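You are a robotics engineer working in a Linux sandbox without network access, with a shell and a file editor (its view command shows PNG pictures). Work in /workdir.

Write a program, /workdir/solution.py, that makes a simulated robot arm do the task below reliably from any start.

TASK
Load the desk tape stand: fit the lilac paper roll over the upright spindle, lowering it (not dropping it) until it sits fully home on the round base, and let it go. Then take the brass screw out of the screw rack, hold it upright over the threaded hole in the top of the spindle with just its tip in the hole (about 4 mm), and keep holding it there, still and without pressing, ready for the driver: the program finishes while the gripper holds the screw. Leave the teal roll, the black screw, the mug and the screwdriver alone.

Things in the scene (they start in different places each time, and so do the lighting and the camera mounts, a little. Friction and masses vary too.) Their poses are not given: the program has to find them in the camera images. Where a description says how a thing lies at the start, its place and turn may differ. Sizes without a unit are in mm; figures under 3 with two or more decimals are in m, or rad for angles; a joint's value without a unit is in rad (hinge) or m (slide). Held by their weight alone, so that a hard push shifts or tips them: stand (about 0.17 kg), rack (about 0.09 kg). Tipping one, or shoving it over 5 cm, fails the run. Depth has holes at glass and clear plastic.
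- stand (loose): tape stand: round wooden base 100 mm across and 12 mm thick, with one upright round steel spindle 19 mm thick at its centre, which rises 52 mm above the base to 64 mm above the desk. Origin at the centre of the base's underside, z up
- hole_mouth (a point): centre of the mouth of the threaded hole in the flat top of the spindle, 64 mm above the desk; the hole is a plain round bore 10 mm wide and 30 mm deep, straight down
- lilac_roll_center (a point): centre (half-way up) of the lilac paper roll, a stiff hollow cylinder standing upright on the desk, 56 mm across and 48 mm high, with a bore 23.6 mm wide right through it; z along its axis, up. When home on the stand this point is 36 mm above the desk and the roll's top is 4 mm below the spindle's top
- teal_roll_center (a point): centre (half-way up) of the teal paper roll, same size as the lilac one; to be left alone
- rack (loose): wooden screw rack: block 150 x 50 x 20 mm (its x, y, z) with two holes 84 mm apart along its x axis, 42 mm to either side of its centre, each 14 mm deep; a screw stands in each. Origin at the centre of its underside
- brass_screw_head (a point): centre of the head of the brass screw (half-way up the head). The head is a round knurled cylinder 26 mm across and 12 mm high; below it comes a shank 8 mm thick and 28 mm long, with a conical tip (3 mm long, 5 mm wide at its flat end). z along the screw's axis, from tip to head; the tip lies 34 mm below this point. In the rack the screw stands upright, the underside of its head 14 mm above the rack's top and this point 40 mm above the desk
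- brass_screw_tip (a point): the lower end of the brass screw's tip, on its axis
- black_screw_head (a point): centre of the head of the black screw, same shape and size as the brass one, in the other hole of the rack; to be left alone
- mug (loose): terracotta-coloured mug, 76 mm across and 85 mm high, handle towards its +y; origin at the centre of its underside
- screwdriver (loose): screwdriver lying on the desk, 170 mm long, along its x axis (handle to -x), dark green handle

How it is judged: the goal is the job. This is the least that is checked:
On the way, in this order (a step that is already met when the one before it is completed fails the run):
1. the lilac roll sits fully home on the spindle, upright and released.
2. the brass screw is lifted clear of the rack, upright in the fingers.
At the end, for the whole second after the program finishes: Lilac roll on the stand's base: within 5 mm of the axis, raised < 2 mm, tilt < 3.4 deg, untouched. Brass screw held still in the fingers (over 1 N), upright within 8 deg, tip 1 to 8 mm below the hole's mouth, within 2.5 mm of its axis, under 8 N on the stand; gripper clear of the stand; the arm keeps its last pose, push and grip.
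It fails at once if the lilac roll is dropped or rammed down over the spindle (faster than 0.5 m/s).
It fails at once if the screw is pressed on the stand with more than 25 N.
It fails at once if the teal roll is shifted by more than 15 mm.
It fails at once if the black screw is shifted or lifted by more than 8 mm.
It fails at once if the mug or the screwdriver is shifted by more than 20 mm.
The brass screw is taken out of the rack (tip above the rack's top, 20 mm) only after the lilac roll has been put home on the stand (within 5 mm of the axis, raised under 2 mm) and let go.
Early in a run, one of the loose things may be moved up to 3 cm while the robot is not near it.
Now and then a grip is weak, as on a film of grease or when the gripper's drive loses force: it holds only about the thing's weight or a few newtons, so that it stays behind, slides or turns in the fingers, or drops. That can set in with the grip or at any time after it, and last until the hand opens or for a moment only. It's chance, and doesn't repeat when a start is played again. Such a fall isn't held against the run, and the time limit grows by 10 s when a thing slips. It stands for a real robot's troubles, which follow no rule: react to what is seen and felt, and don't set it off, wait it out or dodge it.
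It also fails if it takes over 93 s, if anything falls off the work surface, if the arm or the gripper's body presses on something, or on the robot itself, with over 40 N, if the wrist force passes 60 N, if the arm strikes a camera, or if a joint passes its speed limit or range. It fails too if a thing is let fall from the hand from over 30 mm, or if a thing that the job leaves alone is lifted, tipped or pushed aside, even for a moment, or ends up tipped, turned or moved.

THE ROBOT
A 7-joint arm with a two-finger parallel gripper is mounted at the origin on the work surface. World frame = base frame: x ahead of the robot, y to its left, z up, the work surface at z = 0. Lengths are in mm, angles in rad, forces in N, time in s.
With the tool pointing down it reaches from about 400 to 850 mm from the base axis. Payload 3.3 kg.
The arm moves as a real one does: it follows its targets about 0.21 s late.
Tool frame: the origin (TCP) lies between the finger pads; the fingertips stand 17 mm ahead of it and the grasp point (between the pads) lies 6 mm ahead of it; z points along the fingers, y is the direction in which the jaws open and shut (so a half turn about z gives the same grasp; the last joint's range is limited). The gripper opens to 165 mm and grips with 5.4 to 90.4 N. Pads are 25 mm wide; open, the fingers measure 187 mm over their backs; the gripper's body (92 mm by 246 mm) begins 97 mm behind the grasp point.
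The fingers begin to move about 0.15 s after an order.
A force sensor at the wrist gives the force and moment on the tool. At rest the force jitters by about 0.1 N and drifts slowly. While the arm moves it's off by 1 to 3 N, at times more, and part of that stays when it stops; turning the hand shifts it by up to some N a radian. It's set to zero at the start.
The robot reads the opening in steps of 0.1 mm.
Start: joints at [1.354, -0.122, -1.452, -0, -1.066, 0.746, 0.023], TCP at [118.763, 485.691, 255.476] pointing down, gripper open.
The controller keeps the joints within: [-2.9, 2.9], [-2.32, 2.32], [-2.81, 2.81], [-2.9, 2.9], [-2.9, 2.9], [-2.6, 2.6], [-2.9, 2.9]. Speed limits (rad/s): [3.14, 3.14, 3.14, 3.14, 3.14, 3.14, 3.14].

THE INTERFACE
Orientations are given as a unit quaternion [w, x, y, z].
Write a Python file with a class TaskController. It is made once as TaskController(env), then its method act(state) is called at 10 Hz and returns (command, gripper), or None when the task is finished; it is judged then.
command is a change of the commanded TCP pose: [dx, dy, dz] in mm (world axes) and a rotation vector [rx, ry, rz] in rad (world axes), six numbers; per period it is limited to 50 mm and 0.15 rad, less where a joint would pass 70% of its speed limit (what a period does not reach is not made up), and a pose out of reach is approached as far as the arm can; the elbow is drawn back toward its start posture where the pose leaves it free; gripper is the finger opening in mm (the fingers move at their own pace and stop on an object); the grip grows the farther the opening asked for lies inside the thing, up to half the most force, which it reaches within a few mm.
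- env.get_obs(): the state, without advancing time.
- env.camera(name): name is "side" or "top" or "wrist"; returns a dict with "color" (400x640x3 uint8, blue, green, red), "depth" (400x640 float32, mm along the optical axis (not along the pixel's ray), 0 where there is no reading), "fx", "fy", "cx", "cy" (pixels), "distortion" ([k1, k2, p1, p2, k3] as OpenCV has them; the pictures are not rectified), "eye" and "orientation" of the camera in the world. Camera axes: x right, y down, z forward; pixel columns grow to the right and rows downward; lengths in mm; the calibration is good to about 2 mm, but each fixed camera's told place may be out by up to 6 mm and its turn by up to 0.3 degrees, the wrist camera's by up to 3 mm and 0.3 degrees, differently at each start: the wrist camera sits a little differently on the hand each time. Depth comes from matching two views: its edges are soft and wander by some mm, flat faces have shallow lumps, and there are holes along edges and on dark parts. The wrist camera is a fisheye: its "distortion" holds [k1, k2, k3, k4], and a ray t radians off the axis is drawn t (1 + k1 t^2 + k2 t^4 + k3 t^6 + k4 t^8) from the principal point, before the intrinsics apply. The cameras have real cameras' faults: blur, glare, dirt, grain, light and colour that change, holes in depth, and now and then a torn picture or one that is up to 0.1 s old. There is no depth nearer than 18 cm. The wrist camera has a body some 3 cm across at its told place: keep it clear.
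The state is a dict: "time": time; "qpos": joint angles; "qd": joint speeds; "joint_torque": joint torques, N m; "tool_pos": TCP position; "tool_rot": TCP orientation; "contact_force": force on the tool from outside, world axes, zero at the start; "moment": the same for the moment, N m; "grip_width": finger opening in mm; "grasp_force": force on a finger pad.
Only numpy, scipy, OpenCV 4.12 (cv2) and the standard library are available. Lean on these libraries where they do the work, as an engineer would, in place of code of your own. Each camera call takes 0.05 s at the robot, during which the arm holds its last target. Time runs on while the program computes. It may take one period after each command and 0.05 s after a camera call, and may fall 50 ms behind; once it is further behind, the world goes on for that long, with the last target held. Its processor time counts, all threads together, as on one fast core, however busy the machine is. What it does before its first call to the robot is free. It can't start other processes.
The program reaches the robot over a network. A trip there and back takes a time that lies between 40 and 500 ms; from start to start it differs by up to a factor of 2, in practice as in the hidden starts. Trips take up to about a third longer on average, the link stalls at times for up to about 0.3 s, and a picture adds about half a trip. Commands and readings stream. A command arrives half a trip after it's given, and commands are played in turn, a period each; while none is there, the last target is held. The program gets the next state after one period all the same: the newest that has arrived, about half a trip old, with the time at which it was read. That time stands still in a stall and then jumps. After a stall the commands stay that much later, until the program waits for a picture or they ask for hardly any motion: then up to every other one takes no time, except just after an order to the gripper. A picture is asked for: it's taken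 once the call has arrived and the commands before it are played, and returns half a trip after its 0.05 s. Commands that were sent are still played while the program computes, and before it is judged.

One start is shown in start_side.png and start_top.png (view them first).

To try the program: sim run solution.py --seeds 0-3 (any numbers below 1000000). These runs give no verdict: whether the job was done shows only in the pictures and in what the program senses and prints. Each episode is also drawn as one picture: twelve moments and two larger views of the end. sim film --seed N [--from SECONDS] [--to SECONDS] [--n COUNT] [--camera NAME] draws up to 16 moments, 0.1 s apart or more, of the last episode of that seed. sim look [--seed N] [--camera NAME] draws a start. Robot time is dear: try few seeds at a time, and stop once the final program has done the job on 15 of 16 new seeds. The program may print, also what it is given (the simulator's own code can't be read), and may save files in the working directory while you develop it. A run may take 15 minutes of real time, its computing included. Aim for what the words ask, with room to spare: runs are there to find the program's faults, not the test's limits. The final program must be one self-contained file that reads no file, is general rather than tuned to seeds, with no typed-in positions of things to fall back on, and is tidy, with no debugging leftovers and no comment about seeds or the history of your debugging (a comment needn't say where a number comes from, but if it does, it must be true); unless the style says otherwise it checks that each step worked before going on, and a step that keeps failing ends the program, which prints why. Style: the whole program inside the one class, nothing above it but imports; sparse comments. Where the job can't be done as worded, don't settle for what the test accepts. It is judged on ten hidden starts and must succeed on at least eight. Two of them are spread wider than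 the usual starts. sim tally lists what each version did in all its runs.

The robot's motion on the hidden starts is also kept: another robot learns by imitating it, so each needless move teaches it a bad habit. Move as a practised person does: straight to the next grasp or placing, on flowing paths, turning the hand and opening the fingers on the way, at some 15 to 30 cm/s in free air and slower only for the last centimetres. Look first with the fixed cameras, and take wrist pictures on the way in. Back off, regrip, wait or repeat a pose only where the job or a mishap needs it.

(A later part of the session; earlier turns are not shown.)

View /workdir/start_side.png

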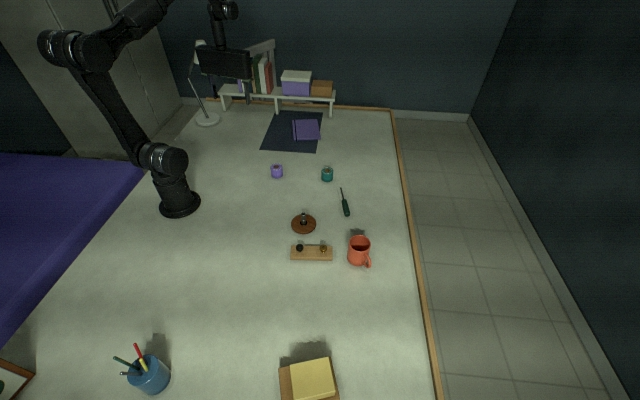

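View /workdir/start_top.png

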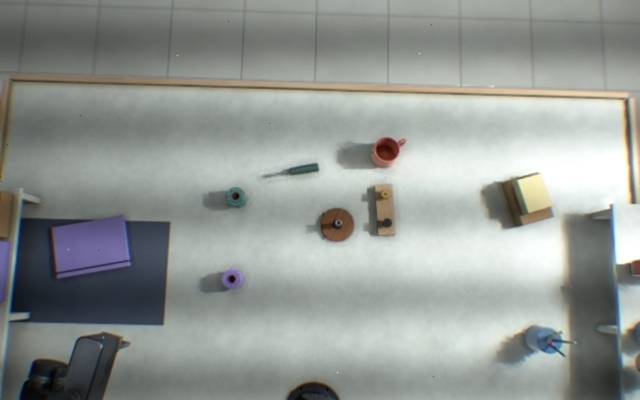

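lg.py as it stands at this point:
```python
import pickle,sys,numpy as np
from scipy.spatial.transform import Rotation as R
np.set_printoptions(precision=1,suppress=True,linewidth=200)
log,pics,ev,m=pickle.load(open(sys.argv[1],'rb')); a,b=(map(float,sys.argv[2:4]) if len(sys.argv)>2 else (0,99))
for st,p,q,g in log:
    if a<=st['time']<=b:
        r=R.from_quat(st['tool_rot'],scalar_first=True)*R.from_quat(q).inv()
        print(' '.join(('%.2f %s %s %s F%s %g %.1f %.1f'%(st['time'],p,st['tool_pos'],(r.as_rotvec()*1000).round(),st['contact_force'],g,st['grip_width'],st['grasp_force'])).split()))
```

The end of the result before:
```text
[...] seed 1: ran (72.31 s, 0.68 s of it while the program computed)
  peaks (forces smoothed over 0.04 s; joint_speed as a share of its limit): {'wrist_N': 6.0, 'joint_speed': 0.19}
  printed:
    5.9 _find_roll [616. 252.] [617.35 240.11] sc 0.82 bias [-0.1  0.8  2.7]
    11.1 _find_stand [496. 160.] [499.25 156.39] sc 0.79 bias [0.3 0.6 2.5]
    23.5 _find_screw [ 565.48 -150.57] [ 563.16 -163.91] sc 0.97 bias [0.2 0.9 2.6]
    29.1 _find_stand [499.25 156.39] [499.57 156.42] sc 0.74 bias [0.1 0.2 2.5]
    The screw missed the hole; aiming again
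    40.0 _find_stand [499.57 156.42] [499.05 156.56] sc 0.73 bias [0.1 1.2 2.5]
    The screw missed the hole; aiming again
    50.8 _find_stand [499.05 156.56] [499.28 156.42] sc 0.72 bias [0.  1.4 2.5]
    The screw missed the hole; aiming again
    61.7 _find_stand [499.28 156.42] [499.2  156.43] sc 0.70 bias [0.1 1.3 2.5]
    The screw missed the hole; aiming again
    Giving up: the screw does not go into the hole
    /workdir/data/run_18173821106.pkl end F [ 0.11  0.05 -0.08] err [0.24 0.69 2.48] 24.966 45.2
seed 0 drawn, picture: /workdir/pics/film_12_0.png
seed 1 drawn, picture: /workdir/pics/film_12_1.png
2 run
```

```bash
cd /workdir; python3 lg.py data/run_18169036216.pkl 0 30
```

View /workdir/pics/film_12_0.png

```text
0.44 [120.7 484.3 252.4] [118.6 485.1 252.9] [-0. 0. 2.] F[-0.2 -0.2 0. ] 80 165.2 0.0
2.06 [126.8 482.2 250.8] [118.6 485.1 252.9] [-0. 0. 8.] F[ 0. -0.1 -0.1] 80 165.0 0.0
2.17 [137. 478.6 248.2] [118.6 485.1 252.9] [-0. 0. 16.] F[-0. -0.2 -0.1] 80 165.0 0.0
2.27 [151.3 473.6 244.5] [118.6 485.1 252.9] [-0. 0. 29.] F[-0. -0. -0.1] 80 165.0 0.0
2.37 [169.8 467.2 239.8] [118.6 485.1 252.9] [-0. 0. 43.] F[-0.1 -0.1 -0.2] 80 165.0 0.0
2.47 [192.3 459.3 234. ] [118.6 485.1 252.9] [-0. 0. 62.] F[ 0. -0. -0.1] 80 160.7 0.0
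2.55 [216.9 450.7 227.6] [120.2 484.6 253.1] [-0. 0. 83.] F[-0.2 0.4 0.2] 80 142.6 0.0
2.67 [241.6 442. 221.3] [127.7 482.1 252.2] [ 1. 0. 96.] F[-1. 0.4 -0.1] 80 112.4 0.0
2.77 [266.3 433.4 215. ] [139.4 478.4 249.7] [ 2. -0. 109.] F[-0.2 0.9 -1.1] 80 86.3 0.0
2.88 [290.9 424.8 208.6] [154.3 473.5 246.1] [ 2. -0. 120.] F[-0.5 -0.3 0.1] 80 80.7 0.0
2.96 [315.6 416.1 202.3] [169.5 468.4 242.4] [ 2. -0. 133.] F[-1.1 0.3 0.7] 80 80.1 0.0
3.08 [340.3 407.5 196. ] [194.4 459.8 237. ] [ 4. -1. 139.] F[-0.4 1.4 1.1] 80 80.0 0.0
3.17 [364.9 398.9 189.6] [217.8 451.5 231.6] [ 4. -2. 146.] F[-0.5 -0.2 -0.8] 80 80.0 0.0
3.25 [389.6 390.2 183.3] [235.8 445.1 227.1] [ 3. -2. 157.] F[ 0.1 -0.4 0.5] 80 80.0 0.0
3.38 [414.3 381.6 176.9] [266.3 434.4 219.4] [ 3. -2. 155.] F[-0.6 -0.8 -0.6] 80 80.0 0.0
3.48 [438.9 373. 170.6] [290.7 425.7 212.5] [ 3. -2. 157.] F[ 0.2 0.3 -0.5] 80 80.0 0.0
3.57 [463.6 364.3 164.3] [312.8 417.1 205.2] [ 1. -1. 159.] F[ 0.3 -1.6 -0.6] 80 80.0 0.0
3.68 [488.2 355.7 157.9] [340.8 406.4 197.4] [ -1. 1. 153.] F[ 0.3 -0.5 0.2] 80 80.0 0.0
3.77 [512.1 347.3 151.8] [363.3 398.4 191.6] [ -1. 1. 152.] F[ 0.7 -0.8 0.6] 80 80.0 0.0
3.88 [532.1 340.3 146.7] [387.9 389.8 185.4] [ -1. 1. 147.] F[1.4 0.5 0.5] 80 80.0 0.0
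3.98 [548. 334.8 142.6] [412.6 381.4 179.1] [ -0. 1. 141.] F[ 0. -0.5 -0.2] 80 80.0 0.0
4.07 [559.8 330.6 139.6] [435.6 373.8 173.4] [ 0. -1. 134.] F[ 0.7 -0.9 1.4] 80 80.0 0.0
4.17 [567.6 327.9 137.6] [462.4 364.6 166.6] [ 1. -1. 122.] F[ 0.8 -1.7 0.2] 80 80.0 0.0
4.26 [572.4 326.2 136.3] [482.7 357.4 161.4] [ 1. -1. 113.] F[ 1. -1.3 0.9] 80 80.0 0.0
4.37 [575.2 325.2 135.6] [508.2 347.9 155. ] [ 1. -2. 95.] F[ 0. 0.3 -0.8] 80 80.0 0.0
4.47 [576.6 324.8 135.2] [529.9 339. 149.5] [ 1. -3. 72.] F[ 1.7 0.6 -1.3] 80 80.0 0.0
4.58 [577.5 324.4 135. ] [546.7 333.3 145.3] [ 1. -3. 55.] F[ 1.8 -0.9 -0.5] 80 80.0 0.0
4.67 [577.5 324.4 135. ] [556.5 330.5 143. ] [ 1. -3. 43.] F[ 1.6 -1.4 -0.7] 80 80.0 0.0
4.78 [577.5 324.4 135. ] [565.3 328.3 140.8] [ 2. -3. 29.] F[ 0.9 -1.2 -0. ] 80 80.0 0.0
4.88 [579.5 325.2 134.5] [570.5 327.1 139.4] [ 2. -2. 18.] F[ 1.2 -1. -0.3] 80 80.0 0.0
5.49 [585.4 327.6 132.6] [577.6 325.2 137.6] [ 3. -2. 0.] F[ 1. -0.6 0.1] 80 80.0 0.0
5.58 [594.9 331.4 128.3] [577.6 325.1 137.6] [ 3. -2. 0.] F[ 0.9 -0.5 -0. ] 80 80.0 0.0
5.68 [606.6 336.1 120.1] [577.7 325.1 137.6] [ 3. -2. 0.] F[ 1. -0.5 0.1] 80 80.0 0.0
5.77 [615.6 339.8 108.8] [577.6 325. 137.6] [ 3. -2. 0.] F[ 1. -0.6 -0. ] 80 80.0 0.0
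5.88 [621.3 342.1 94.7] [578. 325. 137.2] [ 1. 1. -0.] F[ 0.4 -1.3 0.5] 80 80.0 0.0
5.98 [623.5 343. 77.8] [582.2 327.3 136.1] [ 2. -1. 0.] F[ 0.9 -0.5 0.8] 80 80.0 0.0
6.07 [623.6 343. 63.6] [587.5 330.1 134. ] [ 2. -1. 1.] F[ 0.5 -0.2 0.8] 80 80.0 0.0
6.17 [623.6 343. 53.9] [596.9 335.2 128.3] [ 3. -3. 3.] F[-0.1 0.1 1.7] 80 80.0 0.0
6.28 [623.6 343. 47.9] [606.7 338.4 119.6] [ 4. -3. 3.] F[ 0.1 -0.6 0.6] 80 80.0 0.0
6.38 [623.6 343. 44.3] [615.6 340.9 107.2] [ 4. -4. 1.] F[ 1.2 -0.7 0.6] 80 80.0 0.0
6.47 [623.6 343. 42.1] [620. 341.5 96.3] [ 4. -3. -1.] F[ 0.2 -0.9 -0.4] 80 80.0 0.0
6.58 [623.6 343. 41. ] [624.9 342.1 81.3] [ 5. -6. -3.] F[ 1. -1.4 -0.2] 80 80.0 0.0
6.67 [623.6 343. 41. ] [624.7 342.6 69.5] [ 4. -4. -3.] F[ 1.2 -0.6 -0.2] 80 80.0 0.0
6.78 [623.6 343. 41. ] [624.3 342.7 58.9] [ 3. -2. -2.] F[ 0.7 -0.9 -0.7] 80 80.0 0.0
6.88 [623.6 343. 41. ] [624.1 342.8 53. ] [ 3. -2. -2.] F[ 1.3 -0.5 0.3] 46 80.0 0.0
6.98 [623.6 343. 41. ] [623.9 343. 48.5] [ 3. -2. -1.] F[ 1. -0.4 -0.1] 46 80.0 0.0
7.08 [623.6 343. 41. ] [623.8 343.3 46.1] [ 3. -2. -1.] F[ 1. -0.4 0.1] 46 80.0 0.0
7.18 [623.6 343. 41. ] [623.7 343.5 44.8] [ 3. -2. -0.] F[ 0.9 -0.2 0.2] 46 80.0 0.0
7.28 [623.6 343. 41. ] [623.8 343.7 44.2] [ 3. -2. -0.] F[ 1.3 -0.3 -0.1] 46 80.0 0.0
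7.38 [623.6 343. 41. ] [623.8 343.8 44. ] [ 3. -3. -0.] F[ 1.2 -0.6 0. ] 46 72.7 0.0
7.48 [623.6 343. 43.3] [623.7 343.8 43.9] [ 3. -2. 0.] F[ 1.3 -0.3 0.6] 46 55.3 45.2
7.56 [623.6 343. 50. ] [623.7 343.8 43.9] [ 3. -2. 0.] F[ 1.4 -0.5 0.8] 46 55.3 45.2
7.67 [623.6 343. 61.2] [623.7 343.8 43.9] [ 3. -2. 0.] F[ 1.3 -0.5 1.4] 46 55.3 45.2
7.78 [623.6 343. 76.7] [623.7 343.8 43.9] [ 3. -2. 0.] F[ 1.4 -0.4 1.7] 46 55.3 45.2
7.88 [623.6 343. 90.7] [623.7 343.8 43.9] [ 3. -2. 0.] F[ 1.1 -0.7 2.5] 46 55.3 45.2
7.96 [622.9 341.5 100.2] [623.7 343.8 43.9] [ 3. -2. 4.] F[ 1.4 -0.4 3.2] 46 55.3 45.2
8.07 [620. 334.9 106.7] [623.6 343.7 44.1] [ 3. -2. 12.] F[ 2.1 0.5 -2.9] 46 55.3 45.2
8.18 [614.9 323.4 112.4] [621.1 342.3 50.4] [-1. 5. 26.] F[ 0.8 -0. -2.7] 46 55.3 45.2
8.28 [607.7 307.3 117.3] [621.5 342.5 61.7] [-1. 5. 44.] F[ 1.3 -0.5 -2. ] 46 54.5 12.6
8.38 [598.6 286.8 121.6] [623.7 343.7 76.7] [ 2. -1. 67.] F[ 0.6 -1.5 -1.1] 46 54.2 45.2
8.48 [587.9 262.8 125.1] [624.5 344.1 91.2] [ 4. -6. 92.] F[ 1.3 -0.5 -0. ] 46 54.2 45.2
8.57 [577. 238.3 127.7] [621.9 342.5 100.2] [ 4. -5. 118.] F[ 1.6 -0.6 -2.7] 46 54.2 45.2
8.68 [566.1 213.7 129.7] [619.5 335.4 110.2] [ 5. -8. 141.] F[ 2.3 0.2 -1.3] 46 54.2 45.2
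8.78 [555.1 189.1 131.3] [614. 322.5 116.2] [ 4. -5. 157.] F[ 3.1 0.5 -1.3] 46 54.2 45.2
8.88 [544.2 164.5 132.5] [607. 305.7 121. ] [ 3. -4. 171.] F[ 1.2 0.3 -1.9] 46 54.2 45.2
8.98 [533.2 139.9 133.4] [598.4 285.5 125.6] [ 3. -5. 182.] F[ 1. -0.5 -0.1] 46 54.2 45.2
9.08 [522.3 115.3 134.1] [588.7 262.7 129.3] [ 3. -5. 189.] F[ 0.1 -1.3 -0.3] 46 54.2 45.2
9.19 [511.6 91.4 134.5] [577.4 236.8 132.5] [ 3. -5. 191.] F[ 1.9 -1.8 -1.6] 46 54.2 45.2
9.28 [502.6 71.2 134.8] [568.5 216.5 134.3] [ 3. -5. 196.] F[ 1.7 -0.8 -0.8] 46 54.2 45.2
9.36 [495.5 55.1 134.9] [559.4 196. 135.8] [ 3. -5. 198.] F[ 1.7 0.1 -1. ] 46 54.2 45.2
9.45 [490.2 43.2 135. ] [549.2 173.4 137.1] [ 2. -4. 194.] F[ 1.8 -0.7 -0.1] 46 54.2 45.2
9.57 [486.6 35.2 135. ] [535.1 142.4 138.4] [ 2. -3. 176.] F[ 2.5 -1. -1.7] 46 54.2 45.2
9.68 [484.5 30.4 135. ] [522.8 115.8 139.1] [ 1. -1. 158.] F[ 2.3 -1.4 -0.7] 46 54.2 45.2
9.78 [483.2 27.4 135. ] [512.9 91.8 139.5] [ 1. -1. 138.] F[ 1.5 -1.3 -1.2] 46 54.2 45.2
9.88 [482.5 25.9 135. ] [504. 72.1 139.8] [ 0. -1. 113.] F[ 0.8 -2.3 -1.5] 46 54.2 45.2
9.97 [482.1 25.1 135. ] [498. 58.9 139.8] [ 0. -2. 93.] F[-0.2 -1.4 -2.2] 46 54.2 45.2
10.07 [482.1 25.1 135. ] [492.2 46. 139.1] [ 1. -3. 67.] F[ 1.5 -1. -1.6] 46 54.2 45.2
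10.18 [482.1 25.1 135. ] [488. 37.4 138.5] [ 1. -3. 45.] F[ 1.4 -1.1 -1.5] 46 54.2 45.2
10.28 [484. 25.1 134.9] [485.6 32.2 138. ] [ 1. -3. 28.] F[ 1.4 -2.1 -1.5] 46 54.2 45.2
10.88 [489.8 25. 134.5] [482.3 25.9 137.5] [ 1. -3. 0.] F[ 1.9 -1.3 -1.1] 46 54.2 45.2
10.97 [499.4 25. 133.6] [482.3 25.8 137.5] [ 1. -3. 0.] F[ 1.9 -1.4 -1.2] 46 54.2 45.2
11.07 [512.8 25. 131.7] [482.3 25.7 137.6] [ 1. -3. 0.] F[ 1.8 -1.3 -1.3] 46 54.2 45.2
11.18 [525.4 24.9 128.7] [482.3 25.7 137.6] [ 1. -3. -0.] F[ 1.7 -1.3 -1.4] 46 54.2 45.2
11.27 [533.6 24.9 124.7] [482.3 25.6 137.1] [ 1. -2. -0.] F[ 0.9 -1.4 -1.1] 46 54.2 45.2
11.36 [536.8 24.9 120.2] [484.8 25.7 136.4] [ 1. -1. -0.] F[ 0.6 -1.8 -1.4] 46 54.2 45.2
11.47 [537. 24.9 114.5] [492.9 26.2 136.2] [ 1. -2. 1.] F[ 0.9 -1.9 -2.3] 46 54.2 45.2
11.57 [537. 24.9 110.9] [503.6 26.9 135.3] [ 1. -4. 2.] F[ 1.1 -1.3 -1.3] 46 54.2 45.2
11.67 [537. 24.9 108.7] [515.5 26.9 133.2] [ 2. -5. 3.] F[ 1.8 -2.2 -0.6] 46 54.2 45.2
11.77 [537. 24.9 106.5] [526.9 26.4 130. ] [ 2. -9. 1.] F[ 3.1 -2. -1.1] 46 54.2 45.2
11.86 [537. 24.9 104.3] [532.2 25.6 126.2] [ 2. -6. -0.] F[ 1.7 -1.9 -0.9] 46 54.2 45.2
11.97 [537. 24.9 102.1] [534.7 24.3 121. ] [ 2. -2. -2.] F[ 2. -1.9 -2.1] 46 54.2 45.2
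12.06 [537. 24.9 99.9] [536. 24.3 118.8] [ 2. -2. -3.] F[ 1.8 -1.2 -1.4] 46 54.2 45.2
12.16 [537. 24.9 97.7] [537.9 24.8 115.9] [ 2. -5. -2.] F[ 2.1 -1.3 -1.7] 46 54.2 45.2
12.28 [537. 24.9 96.9] [538.6 25.1 112.3] [ 2. -7. -1.] F[ 1.6 -0.8 -1.3] 46 54.2 45.2
12.38 [537. 24.9 96.9] [537.5 25.1 109.4] [ 2. -4. -1.] F[ 1.7 -1.3 -1.5] 46 54.2 45.2
12.44 [537. 24.9 96.6] [536.6 25.2 107.6] [ 2. -2. -1.] F[ 1.5 -1.1 -1.1] 46 54.2 45.2
12.57 [537. 24.9 92.9] [536.5 25.4 104.5] [ 2. -2. -0.] F[ 1.9 -0.7 -1.3] 46 54.2 45.2
12.67 [537. 24.9 87.7] [536.8 25.5 102.3] [ 2. -2. -0.] F[ 1.6 -1.6 -1.5] 46 54.2 45.2
12.77 [537. 24.9 81.2] [536.8 25.6 100.8] [ 2. -3. -0.] F[ 1.8 -1.3 -1.3] 46 54.2 45.2
12.88 [537. 24.9 75.9] [537. 25.6 99.9] [ 2. -3. -0.] F[ 1.9 -1.4 -1.2] 46 54.2 45.2
12.97 [537. 24.9 75.3] [537.2 25.7 99.3] [ 2. -4. 0.] F[ 2.2 -1.7 -0.7] 46 54.2 45.2
13.06 [537. 24.9 73.7] [537.3 25.7 97.7] [ 2. -4. 0.] F[ 2. -1.4 -0.7] 46 54.2 45.2
13.15 [537. 24.9 70.6] [537.3 25.7 94.6] [ 2. -4. 0.] F[ 2.3 -1.7 -1. ] 46 54.2 45.2
13.28 [537. 24.9 64.3] [537.2 25.7 87.9] [ 2. -3. 0.] F[ 1.7 -1.6 -1.7] 46 54.2 45.2
13.38 [537. 24.9 60.5] [536.9 25.6 83.2] [ 2. -3. 0.] F[ 1.9 -1. -1.9] 46 54.2 45.2
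13.47 [537. 24.9 58.3] [536.9 25.6 79.9] [ 2. -3. 0.] F[ 1.3 -1.3 -1.2] 46 54.2 45.2
13.56 [537. 24.9 56.8] [537.1 25.6 78.1] [ 2. -3. 0.] F[ 1.7 -1.4 -1.3] 46 54.2 45.2
13.68 [537. 24.9 55.3] [537.4 25.7 75.2] [ 2. -4. 0.] F[ 2. -1.4 -0.7] 46 54.2 45.2
13.77 [537. 24.9 54.9] [537.4 25.7 71.4] [ 2. -4. 0.] F[ 1.7 -1.5 -0.6] 46 54.2 45.2
13.88 [537. 24.9 54.9] [537.1 25.6 66.7] [ 2. -3. -0.] F[ 1.3 -1.1 -1.4] 46 54.2 45.2
13.96 [537. 24.9 54.9] [537. 25.6 63.9] [ 1. -3. 0.] F[ 0.8 -1.6 -0.8] 46 54.2 45.2
14.07 [537. 24.9 54.9] [537.1 25.6 61.4] [ 1. -3. 0.] F[ 1.9 -1. -1. ] 46 54.2 45.2
14.18 [537. 24.9 54.9] [537.2 25.6 59.5] [ 1. -3. 0.] F[ 1.7 -1.2 -1.2] 46 54.2 45.2
14.26 [537. 24.9 54.9] [537.1 25.6 58.5] [ 1. -3. 0.] F[ 1.7 -1.5 -1.5] 46 54.2 45.2
14.35 [537. 24.9 54.9] [537.1 25.5 58.2] [ 1. -3. 0.] F[ 1.2 -1.6 1.1] 46 54.2 45.2
14.47 [537. 24.9 54.9] [537.2 25.5 58.2] [ 1. -4. 2.] F[ 0.9 -1.7 2.3] 46 54.2 45.2
14.57 [537. 24.9 54.9] [537.4 25.5 58.1] [ 1. -4. 3.] F[ 0.8 -1.8 3.1] 46 54.2 45.2
14.64 [537. 24.9 54.9] [537.4 25.5 58.1] [ 1. -4. 2.] F[ 0.7 -1.8 3.5] 46 54.2 45.2
14.78 [537. 24.9 54.9] [537.5 25.5 58.1] [ 1. -4. 1.] F[ 0.7 -1.6 4.8] 46 54.2 45.2
14.86 [537. 24.9 54.9] [537.5 25.5 58.1] [ 1. -4. 1.] F[ 0.5 -1.7 5.4] 46 54.2 45.2
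14.97 [537. 24.9 54.9] [537.5 25.5 58.1] [ 1. -4. 1.] F[ 0.4 -1.7 5.7] 46 54.2 45.2
15.07 [537. 24.9 54.9] [537.5 25.5 58.1] [ 1. -4. 1.] F[ 0.4 -1.7 5.8] 46 54.2 45.2
15.18 [537. 24.9 54.9] [537.5 25.5 58.1] [ 1. -4. 1.] F[ 0.3 -1.6 5.9] 46 54.2 45.2
15.28 [537. 24.9 54.9] [537.5 25.5 58.1] [ 1. -4. 1.] F[ 0.4 -1.7 5.9] 46 54.2 45.2
15.38 [537. 24.9 54.9] [537.5 25.5 58.1] [ 1. -4. 1.] F[ 0.4 -1.7 5.9] 46 54.2 45.2
15.47 [537. 24.9 54.9] [537.6 25.5 58.1] [ 1. -4. 1.] F[ 0.3 -1.7 5.9] 46 54.2 45.2
15.57 [537. 24.9 54.9] [537.6 25.5 58.1] [ 1. -5. 1.] F[ 0.3 -1.8 6.1] 46 54.2 45.2
15.68 [537. 24.9 54.9] [537.6 25.5 58.1] [ 1. -5. 1.] F[ 0.5 -1.8 6.1] 46 54.2 45.2
15.78 [537. 24.9 54.9] [537.6 25.5 58.1] [ 1. -5. 1.] F[ 0.4 -1.7 5.9] 46 54.2 45.2
15.88 [537. 24.9 54.9] [537.6 25.5 58.1] [ 1. -5. 1.] F[ 0.4 -1.7 6. ] 46 54.2 45.2
15.96 [537. 24.9 54.9] [537.7 25.5 58.1] [ 1. -5. 1.] F[ 0.3 -1.6 6.1] 46 54.2 45.2
16.07 [537. 24.9 54.9] [537.7 25.5 58.1] [ 1. -5. 1.] F[ 0.3 -1.6 6.2] 46 54.2 45.2
16.17 [537. 24.9 54.9] [537.7 25.5 58.1] [ 1. -5. 1.] F[ 0.4 -1.6 6.2] 46 54.2 45.2
16.27 [537. 24.9 54.9] [537.7 25.5 58.1] [ 1. -5. 1.] F[ 0.3 -1.6 6.3] 46 54.2 45.2
16.38 [537. 24.9 54.9] [537.7 25.5 58.1] [ 1. -5. 1.] F[ 0.2 -1.7 6.2] 46 54.2 45.2
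16.40 [537. 24.9 54.9] [537.7 25.5 58.1] [ 1. -5. 1.] F[ 0.2 -1.7 6.2] 46 54.2 45.2
16.57 [537. 24.9 54.9] [537.7 25.5 58.1] [ 1. -5. 1.] F[ 0.3 -1.6 6.3] 46 54.2 45.2
16.68 [537. 24.9 58.1] [537.8 25.5 58.1] [ 1. -5. 1.] F[ 0.3 -1.6 6.4] 46 54.2 45.2
16.76 [537. 24.9 58.1] [537.8 25.5 58.1] [ 1. -5. 1.] F[ 0.3 -1.5 6.3] 76 54.2 45.2
16.86 [537. 24.9 58.1] [537.8 25.5 58.1] [ 1. -5. 1.] F[ 0.3 -1.6 6.4] 76 54.2 45.2
16.96 [537. 24.9 58.1] [537.8 25.5 58.1] [ 1. -5. 1.] F[ 0.3 -1.6 6.4] 76 54.2 45.2
17.07 [537. 24.9 60.3] [537.8 25.5 58.1] [ 1. -5. 1.] F[ 0.3 -1.5 6.3] 76 54.2 45.2
17.17 [537. 24.9 66.6] [537.8 25.5 58.1] [ 1. -5. 1.] F[ 0.3 -1.6 6.5] 76 54.2 45.2
17.27 [537. 24.9 77.2] [537.8 25.5 58.1] [ 1. -5. 1.] F[ 1.5 -1.5 5.4] 76 54.2 45.2
17.35 [537. 24.9 90.3] [537.7 25.4 58.1] [ 1. -5. 0.] F[ 1.8 -1.8 0.9] 76 64.9 0.0
17.47 [537.2 23.8 99.8] [536.8 25.4 57.9] [ 1. -2. 6.] F[ 2. -1.8 -0.8] 48 75.0 0.0
17.57 [538.5 17.8 106.4] [535.8 25.3 58.2] [ 1. 0. 25.] F[ 1.5 -1.4 -1.1] 48 75.9 0.0
17.68 [541. 6.6 112.4] [535.8 25.3 60.8] [ 1. 0. 55.] F[ 1.3 -0.9 -0.9] 48 76.0 0.0
17.77 [544.5 -9.3 117.5] [536.2 25.4 66.1] [ 1. -1. 96.] F[ 1.4 -1.4 -1.2] 48 76.0 0.0
17.87 [548.9 -29.7 121.9] [536.7 25.4 75. ] [ 1. -2. 145.] F[ 2.2 -0.9 -0.9] 48 76.0 0.0
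17.98 [554.2 -54.2 125.6] [537.5 25.4 86.9] [ 1. -4. 200.] F[ 1.3 -0.8 0.5] 48 76.0 0.0
18.05 [559.8 -79.7 128.4] [537.9 25.4 94.6] [ 1. -5. 260.] F[ 1.4 -1.4 0.5] 48 65.3 0.0
18.16 [ 565.4 -105.2 130.4] [538.8 22. 103.7] [ 1. -5. 314.] F[ 1.3 -1. -0.7] 48 50.0 0.0
18.27 [ 570.9 -130.7 131.9] [540.9 11.3 111.9] [ 1. -5. 354.] F[ 1.8 -1. -0.1] 48 48.2 0.0
18.35 [ 576.5 -156.3 133.1] [543.4 1.2 117.1] [ 0. -7. 398.] F[ 2.3 -0.7 1.3] 48 48.0 0.0
18.46 [ 582.1 -181.9 133.9] [547.4 -17.7 122.5] [ 0. -6. 423.] F[ 1.5 -1.3 0. ] 48 48.0 0.0
18.57 [ 587.4 -206.1 134.4] [551.7 -40.8 126.8] [ 0. -4. 436.] F[ 1. -0.7 0.9] 48 48.0 0.0
18.68 [ 591.8 -226.3 134.7] [557.4 -66.5 130.4] [ 0. -4. 440.] F[ 2.6 -1.7 0. ] 48 48.0 0.0
18.77 [ 595.3 -242.4 134.9] [562.4 -89.2 132.7] [ -0. -4. 444.] F[ 1.8 -2.7 0.9] 48 48.0 0.0
18.88 [ 597.9 -254.3 135. ] [ 568.4 -116.5 134.9] [ -0. -4. 429.] F[ 2. -0.3 -0.3] 48 48.0 0.0
18.96 [ 599.6 -262.2 135. ] [ 573. -137.7 136.1] [ -1. -4. 421.] F[ 2.3 -1.4 0.1] 48 48.0 0.0
19.07 [ 600.7 -267. 135. ] [ 579.4 -167.3 137.4] [ -1. -4. 381.] F[ 0.7 -3. -1.4] 48 48.0 0.0
19.15 [ 601.3 -270. 135. ] [ 583.3 -186.1 137.9] [ -1. -4. 359.] F[ 1.1 -4.2 0.6] 48 48.0 0.0
19.27 [ 601.7 -271.6 135. ] [ 589.7 -216. 138.5] [ -4. -8. 289.] F[ 1.1 -4.3 -0.3] 48 48.0 0.0
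19.38 [ 601.9 -272.5 135. ] [ 593.2 -233.7 138.7] [ -4. -7. 231.] F[ 1.6 -4.2 -1.1] 48 48.0 0.0
19.47 [ 601.9 -272.5 135. ] [ 595.7 -246.8 138.8] [ -4. -7. 177.] F[ 1.1 -4.2 -0.5] 48 48.0 0.0
19.57 [ 601.9 -272.5 135. ] [ 597.8 -257.2 138.8] [ -4. -7. 125.] F[ 2.2 -4.5 -0.3] 48 48.0 0.0
19.66 [ 602.8 -274.2 134.6] [ 599.1 -263.9 138.8] [-4. -7. 83.] F[ 1.5 -3.3 -0.1] 48 48.0 0.0
20.32 [ 605.4 -279.5 133.2] [ 601.9 -272.1 137.6] [-2. -3. -0.] F[ 1.8 -3.7 0.1] 48 48.0 0.0
20.43 [ 609.8 -288. 130.3] [ 601.8 -272.2 137.6] [-2. -3. -1.] F[ 1.8 -3.9 -0.1] 48 48.0 0.0
20.52 [ 615.6 -299.5 124.5] [ 601.8 -272.1 137.6] [-2. -3. -1.] F[ 1.9 -3.9 0. ] 48 48.0 0.0
20.62 [ 621.2 -310.4 115.4] [ 601.6 -272.1 137.6] [-1. -2. -1.] F[ 1.9 -3.8 -0.2] 48 48.0 0.0
20.71 [ 625. -317.9 104.5] [ 601.5 -272. 137.4] [-0. 0. 0.] F[ 1.1 -3.4 -0.4] 48 48.0 0.0
20.82 [ 627.2 -322.3 91.4] [ 605.2 -273.7 136.4] [-1. -1. 4.] F[ 1. -3.6 0.2] 48 48.0 0.0
20.92 [ 627.8 -323.5 76.2] [ 608.4 -279.7 134.6] [-1. -2. 7.] F[ 0.9 -3.8 -0.6] 48 48.0 0.0
21.02 [ 627.8 -323.5 63.9] [ 612.8 -289.4 130.6] [-2. -3. 5.] F[ 1.4 -3.4 0.4] 48 48.0 0.0
21.12 [ 627.8 -323.5 55.5] [ 617.6 -300.2 124. ] [-2. -4. 2.] F[ 2.8 -3.5 0.3] 48 48.0 0.0
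21.23 [ 627.8 -323.5 50.3] [ 622.2 -311.5 114.3] [-3. -6. -1.] F[ 4.2 -4.9 1.1] 48 48.0 0.0
21.32 [ 627.8 -323.5 47. ] [ 623.6 -318.6 104.1] [-3. -4. -5.] F[ 1. -4.3 -0.3] 48 48.0 0.0
21.40 [ 627.8 -323.5 45. ] [ 626.3 -321.9 94.9] [-4. -5. -5.] F[ 1.8 -3.3 0.3] 48 48.0 0.0
21.52 [ 627.8 -323.5 44. ] [ 628.3 -323.8 80.2] [-4. -6. -3.] F[ 1.3 -4.3 -0.5] 48 48.0 0.0
21.62 [ 627.8 -323.5 44. ] [ 627.9 -323.6 67.8] [-3. -4. -2.] F[ 2.2 -3.9 -0.6] 48 48.0 0.0
21.69 [ 627.8 -323.5 44. ] [ 627.7 -323.4 62. ] [-2. -3. -1.] F[ 1.2 -3.7 -0.1] 48 48.0 0.0
21.82 [ 627.8 -323.5 44. ] [ 627.4 -323. 54.2] [-2. -2. -1.] F[ 2.5 -3.9 -0.4] 16 48.0 0.0
21.91 [ 627.8 -323.5 44. ] [ 627.3 -323. 51.2] [-1. -2. -1.] F[ 1.8 -4. 0.6] 16 48.0 0.0
22.02 [ 627.8 -323.5 44. ] [ 627.4 -322.9 48.6] [-1. -2. -0.] F[ 1.6 -3.7 -0.1] 16 48.0 0.0
22.12 [ 627.8 -323.5 44. ] [ 627.6 -323. 47.6] [-2. -2. -0.] F[ 1.8 -4.1 0. ] 16 48.0 0.0
22.21 [ 627.8 -323.5 44. ] [ 627.8 -323.1 47.2] [-2. -3. -0.] F[ 1.9 -3.9 -0.2] 16 48.0 0.0
22.31 [ 627.8 -323.5 44. ] [ 627.9 -323.1 47. ] [-2. -3. -0.] F[ 1.8 -3.7 0. ] 16 42.3 0.0
22.43 [ 627.8 -323.5 46.2] [ 627.9 -323.2 46.9] [-2. -3. -0.] F[ 1.9 -3.7 0.5] 16 25.0 45.2
22.52 [ 627.8 -323.5 52.6] [ 628. -323.2 46.8] [-2. -3. -0.] F[ 1.5 -3.7 0.9] 16 25.0 45.2
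22.62 [ 627.8 -323.5 63.3] [ 628.1 -323.2 46.8] [-2. -4. -0.] F[ 1.5 -3.8 1.3] 16 25.0 45.2
22.72 [ 627.8 -323.5 78.1] [ 628.2 -323.3 46.8] [-2. -4. -0.] F[ 1.5 -3.7 1.7] 16 25.0 45.2
22.82 [ 627.8 -323.5 91.5] [ 628.2 -323.3 46.8] [-2. -4. -0.] F[ 1.7 -3.4 1.9] 16 25.0 45.2
22.92 [ 627.1 -321.8 100.5] [ 628.1 -323.2 46.8] [-2. -4. -3.] F[ 1.8 -4. 3.1] 16 25.0 45.2
23.02 [ 624.2 -315.1 106.7] [ 627.7 -322.8 47.7] [-1. -2. -9.] F[ 1.4 -3.9 -1.7] 16 25.0 45.2
23.09 [ 619.3 -303.7 112.1] [ 626.8 -322.3 51.2] [ 0. 0. -18.] F[ 1.2 -3.8 -1.8] 16 25.0 45.2
23.22 [ 612.5 -287.9 116.9] [ 627.2 -322.4 65.3] [ -0. 0. -30.] F[ 1.6 -3.8 -0.7] 16 25.0 45.2
23.32 [ 603.9 -267.9 121. ] [ 628.1 -322.8 79.4] [ -1. -2. -45.] F[ 1.8 -4. -0.5] 16 25.0 45.2
23.43 [ 593.7 -244.4 124.5] [ 628.3 -322.1 92.8] [ -2. -5. -62.] F[ 2. -4.1 0.5] 16 25.0 45.2
23.52 [ 583.4 -220.3 127.1] [ 626.5 -318.4 102.1] [ -2. -5. -77.] F[ 2. -3.6 -2.5] 16 25.0 45.2
23.61 [ 573. -196.2 129.2] [ 625.1 -312.9 109.6] [ -3. -8. -93.] F[ 3.3 -5.2 -0.2] 16 25.0 45.2
23.72 [ 562.6 -172.1 130.7] [ 619.2 -300.4 115.9] [ -2. -6. -105.] F[ 1.4 -4.5 0.7] 16 25.0 45.2
23.81 [ 552.2 -147.9 132. ] [ 613.1 -286.5 119.8] [ -2. -5. -117.] F[ 3.5 -4.3 -0.8] 16 25.0 45.2
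23.93 [ 541.8 -123.7 133. ] [ 603.7 -264.1 124.7] [ -2. -4. -123.] F[ 2.9 -5.5 -0.6] 16 25.0 45.2
23.99 [531.3 -99.5 133.7] [ 597.7 -249.5 127.2] [ -2. -4. -135.] F[ 1.6 -4.4 -0.3] 16 25.0 45.2
24.06 [520.9 -75.4 134.2] [ 591.3 -234.3 129.4] [ -1. -4. -145.] F[ 1.3 -3.3 -1.5] 16 25.0 45.2
24.06 [511. -52.4 134.6] [ 591.3 -234.3 129.4] [ -1. -4. -167.] F[ 1.3 -3.3 -1.5] 16 25.0 45.2
24.32 [502.8 -33.3 134.8] [ 564. -170.5 135.2] [ -1. -4. -133.] F[ 1.9 -3.9 1.5] 16 25.0 45.2
24.43 [496.3 -18.2 134.9] [ 553. -146.1 136.6] [ -0. -1. -128.] F[ 1.7 -4.3 0.7] 16 25.0 45.2
24.52 [491.4 -6.9 135. ] [ 546.7 -130. 137. ] [ 1. -2. -127.] F[ 1.6 -4.8 0.5] 16 25.0 45.2
24.62 [488.3 0.5 135. ] [ 542.2 -119.8 136.9] [ -2. -8. -135.] F[ 3.9 -6.1 -0.2] 16 25.0 45.2
24.71 [486.3 5. 135. ] [ 533.9 -102.4 137. ] [ -2. -6. -135.] F[ 1.2 -3.3 -0.7] 16 25.0 45.2
24.82 [485.1 7.8 135. ] [523. -77.1 137.6] [ -2. -5. -120.] F[ 1.7 -3.2 -2. ] 16 25.0 45.2
24.93 [484.5 9.2 135. ] [513.1 -54.9 138. ] [ -2. -3. -103.] F[ 1.8 -3.1 -1. ] 16 25.0 45.2
25.02 [484.1 10.1 135. ] [504.4 -35.4 138.2] [ -1. -1. -79.] F[ 2.1 -3.4 -1.4] 16 25.0 45.2
25.12 [484.1 10.1 135. ] [498.3 -21.5 138.3] [ -1. -2. -62.] F[ 1.4 -2.7 -1. ] 16 25.0 45.2
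25.22 [484.1 10.1 135. ] [493.5 -10. 138.1] [ -1. -3. -46.] F[ 2.5 -3.5 0.4] 16 25.0 45.2
25.32 [486. 10.6 134.9] [489.7 -1.5 137.9] [ -1. -3. -31.] F[ 1.3 -2.9 -0.2] 16 25.0 45.2
25.95 [491.6 12.1 134.4] [484.3 10.5 137.5] [-1. -4. -1.] F[ 2.1 -3.1 -0.1] 16 25.0 45.2
26.04 [500.9 14.6 133.3] [484.3 10.5 137.5] [-1. -4. -0.] F[ 2.1 -3.3 -0. ] 16 25.0 45.2
26.11 [513.9 18.1 131.1] [484.3 10.6 137.5] [-1. -4. -0.] F[ 2.2 -3.2 0. ] 16 25.0 45.2
26.23 [526.3 21.5 127.5] [484.3 10.7 137.6] [-1. -4. -0.] F[ 2.1 -3.3 -0.2] 16 25.0 45.2
26.34 [534.2 23.6 122.7] [484.3 11. 137. ] [-1. -2. 0.] F[ 1.4 -3.6 -0.6] 16 25.0 45.2
26.44 [537.3 24.5 117.4] [487.5 11.9 136.4] [-1. -2. 0.] F[ 1.5 -3.8 -0.5] 16 25.0 45.2
26.52 [537.5 24.5 111.5] [493.3 13.2 136.2] [-1. -3. -0.] F[ 1.4 -2.4 -0.8] 16 25.0 45.2
26.62 [537.5 24.5 107.9] [503.3 15.3 135.2] [-1. -4. -1.] F[ 0.8 -2.6 0.1] 16 25.0 45.2
26.73 [537.5 24.5 105.7] [514.8 17.8 132.9] [-1. -5. -2.] F[ 1.5 -3.7 -0.1] 16 25.0 45.2
26.81 [537.5 24.5 103.7] [524.3 20. 130.1] [-0. -8. -2.] F[ 1.2 -3.4 -0.7] 16 25.0 45.2
26.92 [537.5 24.5 102.2] [531.9 22.6 125.4] [-1. -7. -1.] F[ 2.5 -2.5 -0.6] 16 25.0 45.2
26.92 [537.5 24.5 100.9] [531.9 22.6 125.4] [-1. -7. -1.] F[ 2.5 -2.5 -0.6] 16 25.0 45.2
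27.14 [537.5 24.5 100.9] [537.2 25.9 116.2] [-1. -4. 2.] F[ 2.4 -3.3 -0.2] 16 25.0 45.2
27.24 [537.5 24.5 100.9] [539. 26.4 113. ] [-0. -8. 2.] F[ 2.7 -3. -0.6] 16 25.0 45.2
27.34 [537.5 24.5 100.9] [538.2 26. 110.6] [-1. -5. 2.] F[ 2.2 -2.6 -0.6] 16 25.0 45.2
27.44 [537.5 24.5 100.9] [537.1 25.7 108.9] [-1. -2. 1.] F[ 2.1 -3.1 -0.1] 16 25.0 45.2
27.53 [537.5 24.5 100.9] [536.9 25.7 107.3] [-1. -2. 1.] F[ 2.3 -2.9 -0.1] 16 25.0 45.2
27.64 [537.5 24.5 100.9] [537.3 25.6 105.5] [-1. -3. 1.] F[ 1.8 -2.8 -0.3] 16 25.0 45.2
27.74 [537.5 24.5 100.9] [537.3 25.4 104.4] [-1. -3. 1.] F[ 1.9 -3.1 -0.5] 16 25.0 45.2
27.84 [537.5 24.5 100.9] [537.4 25.3 103.8] [-1. -3. 0.] F[ 1.8 -3.1 -0.3] 16 25.0 45.2
27.94 [537.5 24.5 100.9] [537.5 25.2 103.6] [-1. -3. 0.] F[ 1.8 -3.2 -0.3] 16 25.0 45.2
28.04 [537.5 24.5 100.9] [537.6 25.2 103.5] [-1. -4. 0.] F[ 1.9 -3.1 -0.2] 16 25.0 45.2
28.14 [537.5 24.5 100.9] [537.6 25.1 103.5] [-1. -4. -0.] F[ 1.9 -2.9 -0.4] 16 25.0 45.2
28.22 [537.5 24.5 100.9] [537.6 25.1 103.5] [-1. -4. -0.] F[ 1.8 -2.9 -0.3] 16 25.0 45.2
28.34 [537.5 24.5 100.9] [537.6 25.1 103.5] [-1. -4. -0.] F[ 1.8 -2.9 -0.2] 16 25.0 45.2
28.42 [537.5 24.5 100.9] [537.6 25.1 103.4] [-1. -4. -0.] F[ 1.7 -2.9 -0.1] 16 25.0 45.2
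28.42 [537.5 24.5 100.9] [537.6 25.1 103.4] [-1. -4. -0.] F[ 1.7 -2.9 -0.1] 16 25.0 45.2
28.42 [537.5 24.5 100.9] [537.6 25.1 103.4] [-1. -4. -0.] F[ 1.7 -2.9 -0.1] 16 25.0 45.2
28.73 [537.5 24.5 100.9] [537.7 25.1 103.4] [-1. -4. -0.] F[ 1.9 -3. -0.2] 16 25.0 45.2
28.84 [537.5 24.5 100.9] [537.7 25.1 103.4] [-1. -4. -0.] F[ 2. -2.8 -0.3] 16 25.0 45.2
28.94 [537.5 24.5 100.9] [537.7 25.1 103.4] [-1. -4. -0.] F[ 2. -2.9 -0.2] 16 25.0 45.2
29.04 [537.5 24.5 100.9] [537.7 25.1 103.4] [-1. -4. -0.] F[ 1.9 -2.9 -0.3] 16 25.0 45.2
29.14 [537.5 24.5 100.9] [537.7 25.1 103.4] [-1. -4. -0.] F[ 2.1 -3. -0.2] 16 25.0 45.2
29.24 [537.5 24.5 100.9] [537.8 25.1 103.4] [-1. -4. -0.] F[ 1.9 -3. -0.3] 16 25.0 45.2
29.33 [537.5 24.5 100.9] [537.8 25.1 103.4] [-1. -4. -0.] F[ 1.9 -3.1 -0.2] 16 25.0 45.2
29.43 [537.5 24.5 100.9] [537.8 25.1 103.4] [-1. -4. -0.] F[ 1.9 -3. -0.2] 16 25.0 45.2
29.54 [537.5 24.5 100.9] [537.8 25.1 103.4] [-1. -4. -0.] F[ 1.9 -2.9 -0.3] 16 25.0 45.2
29.64 [537.5 24.5 100.9] [537.8 25.1 103.3] [-1. -4. -0.] F[ 2. -2.9 -0.4] 16 25.0 45.2
29.73 [537.5 24.5 100.9] [537.8 25.1 103.3] [-1. -4. -0.] F[ 2. -2.9 -0.3] 16 25.0 45.2
29.84 [537.5 24.5 100.9] [537.7 25.1 103.3] [-1. -4. -0.] F[ 2. -3. -0.3] 16 25.0 45.2
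29.93 [537.5 24.5 100.9] [537.7 25.1 103.4] [-1. -4. -0.] F[ 1.9 -2.8 -0.3] 16 25.0 45.2
```

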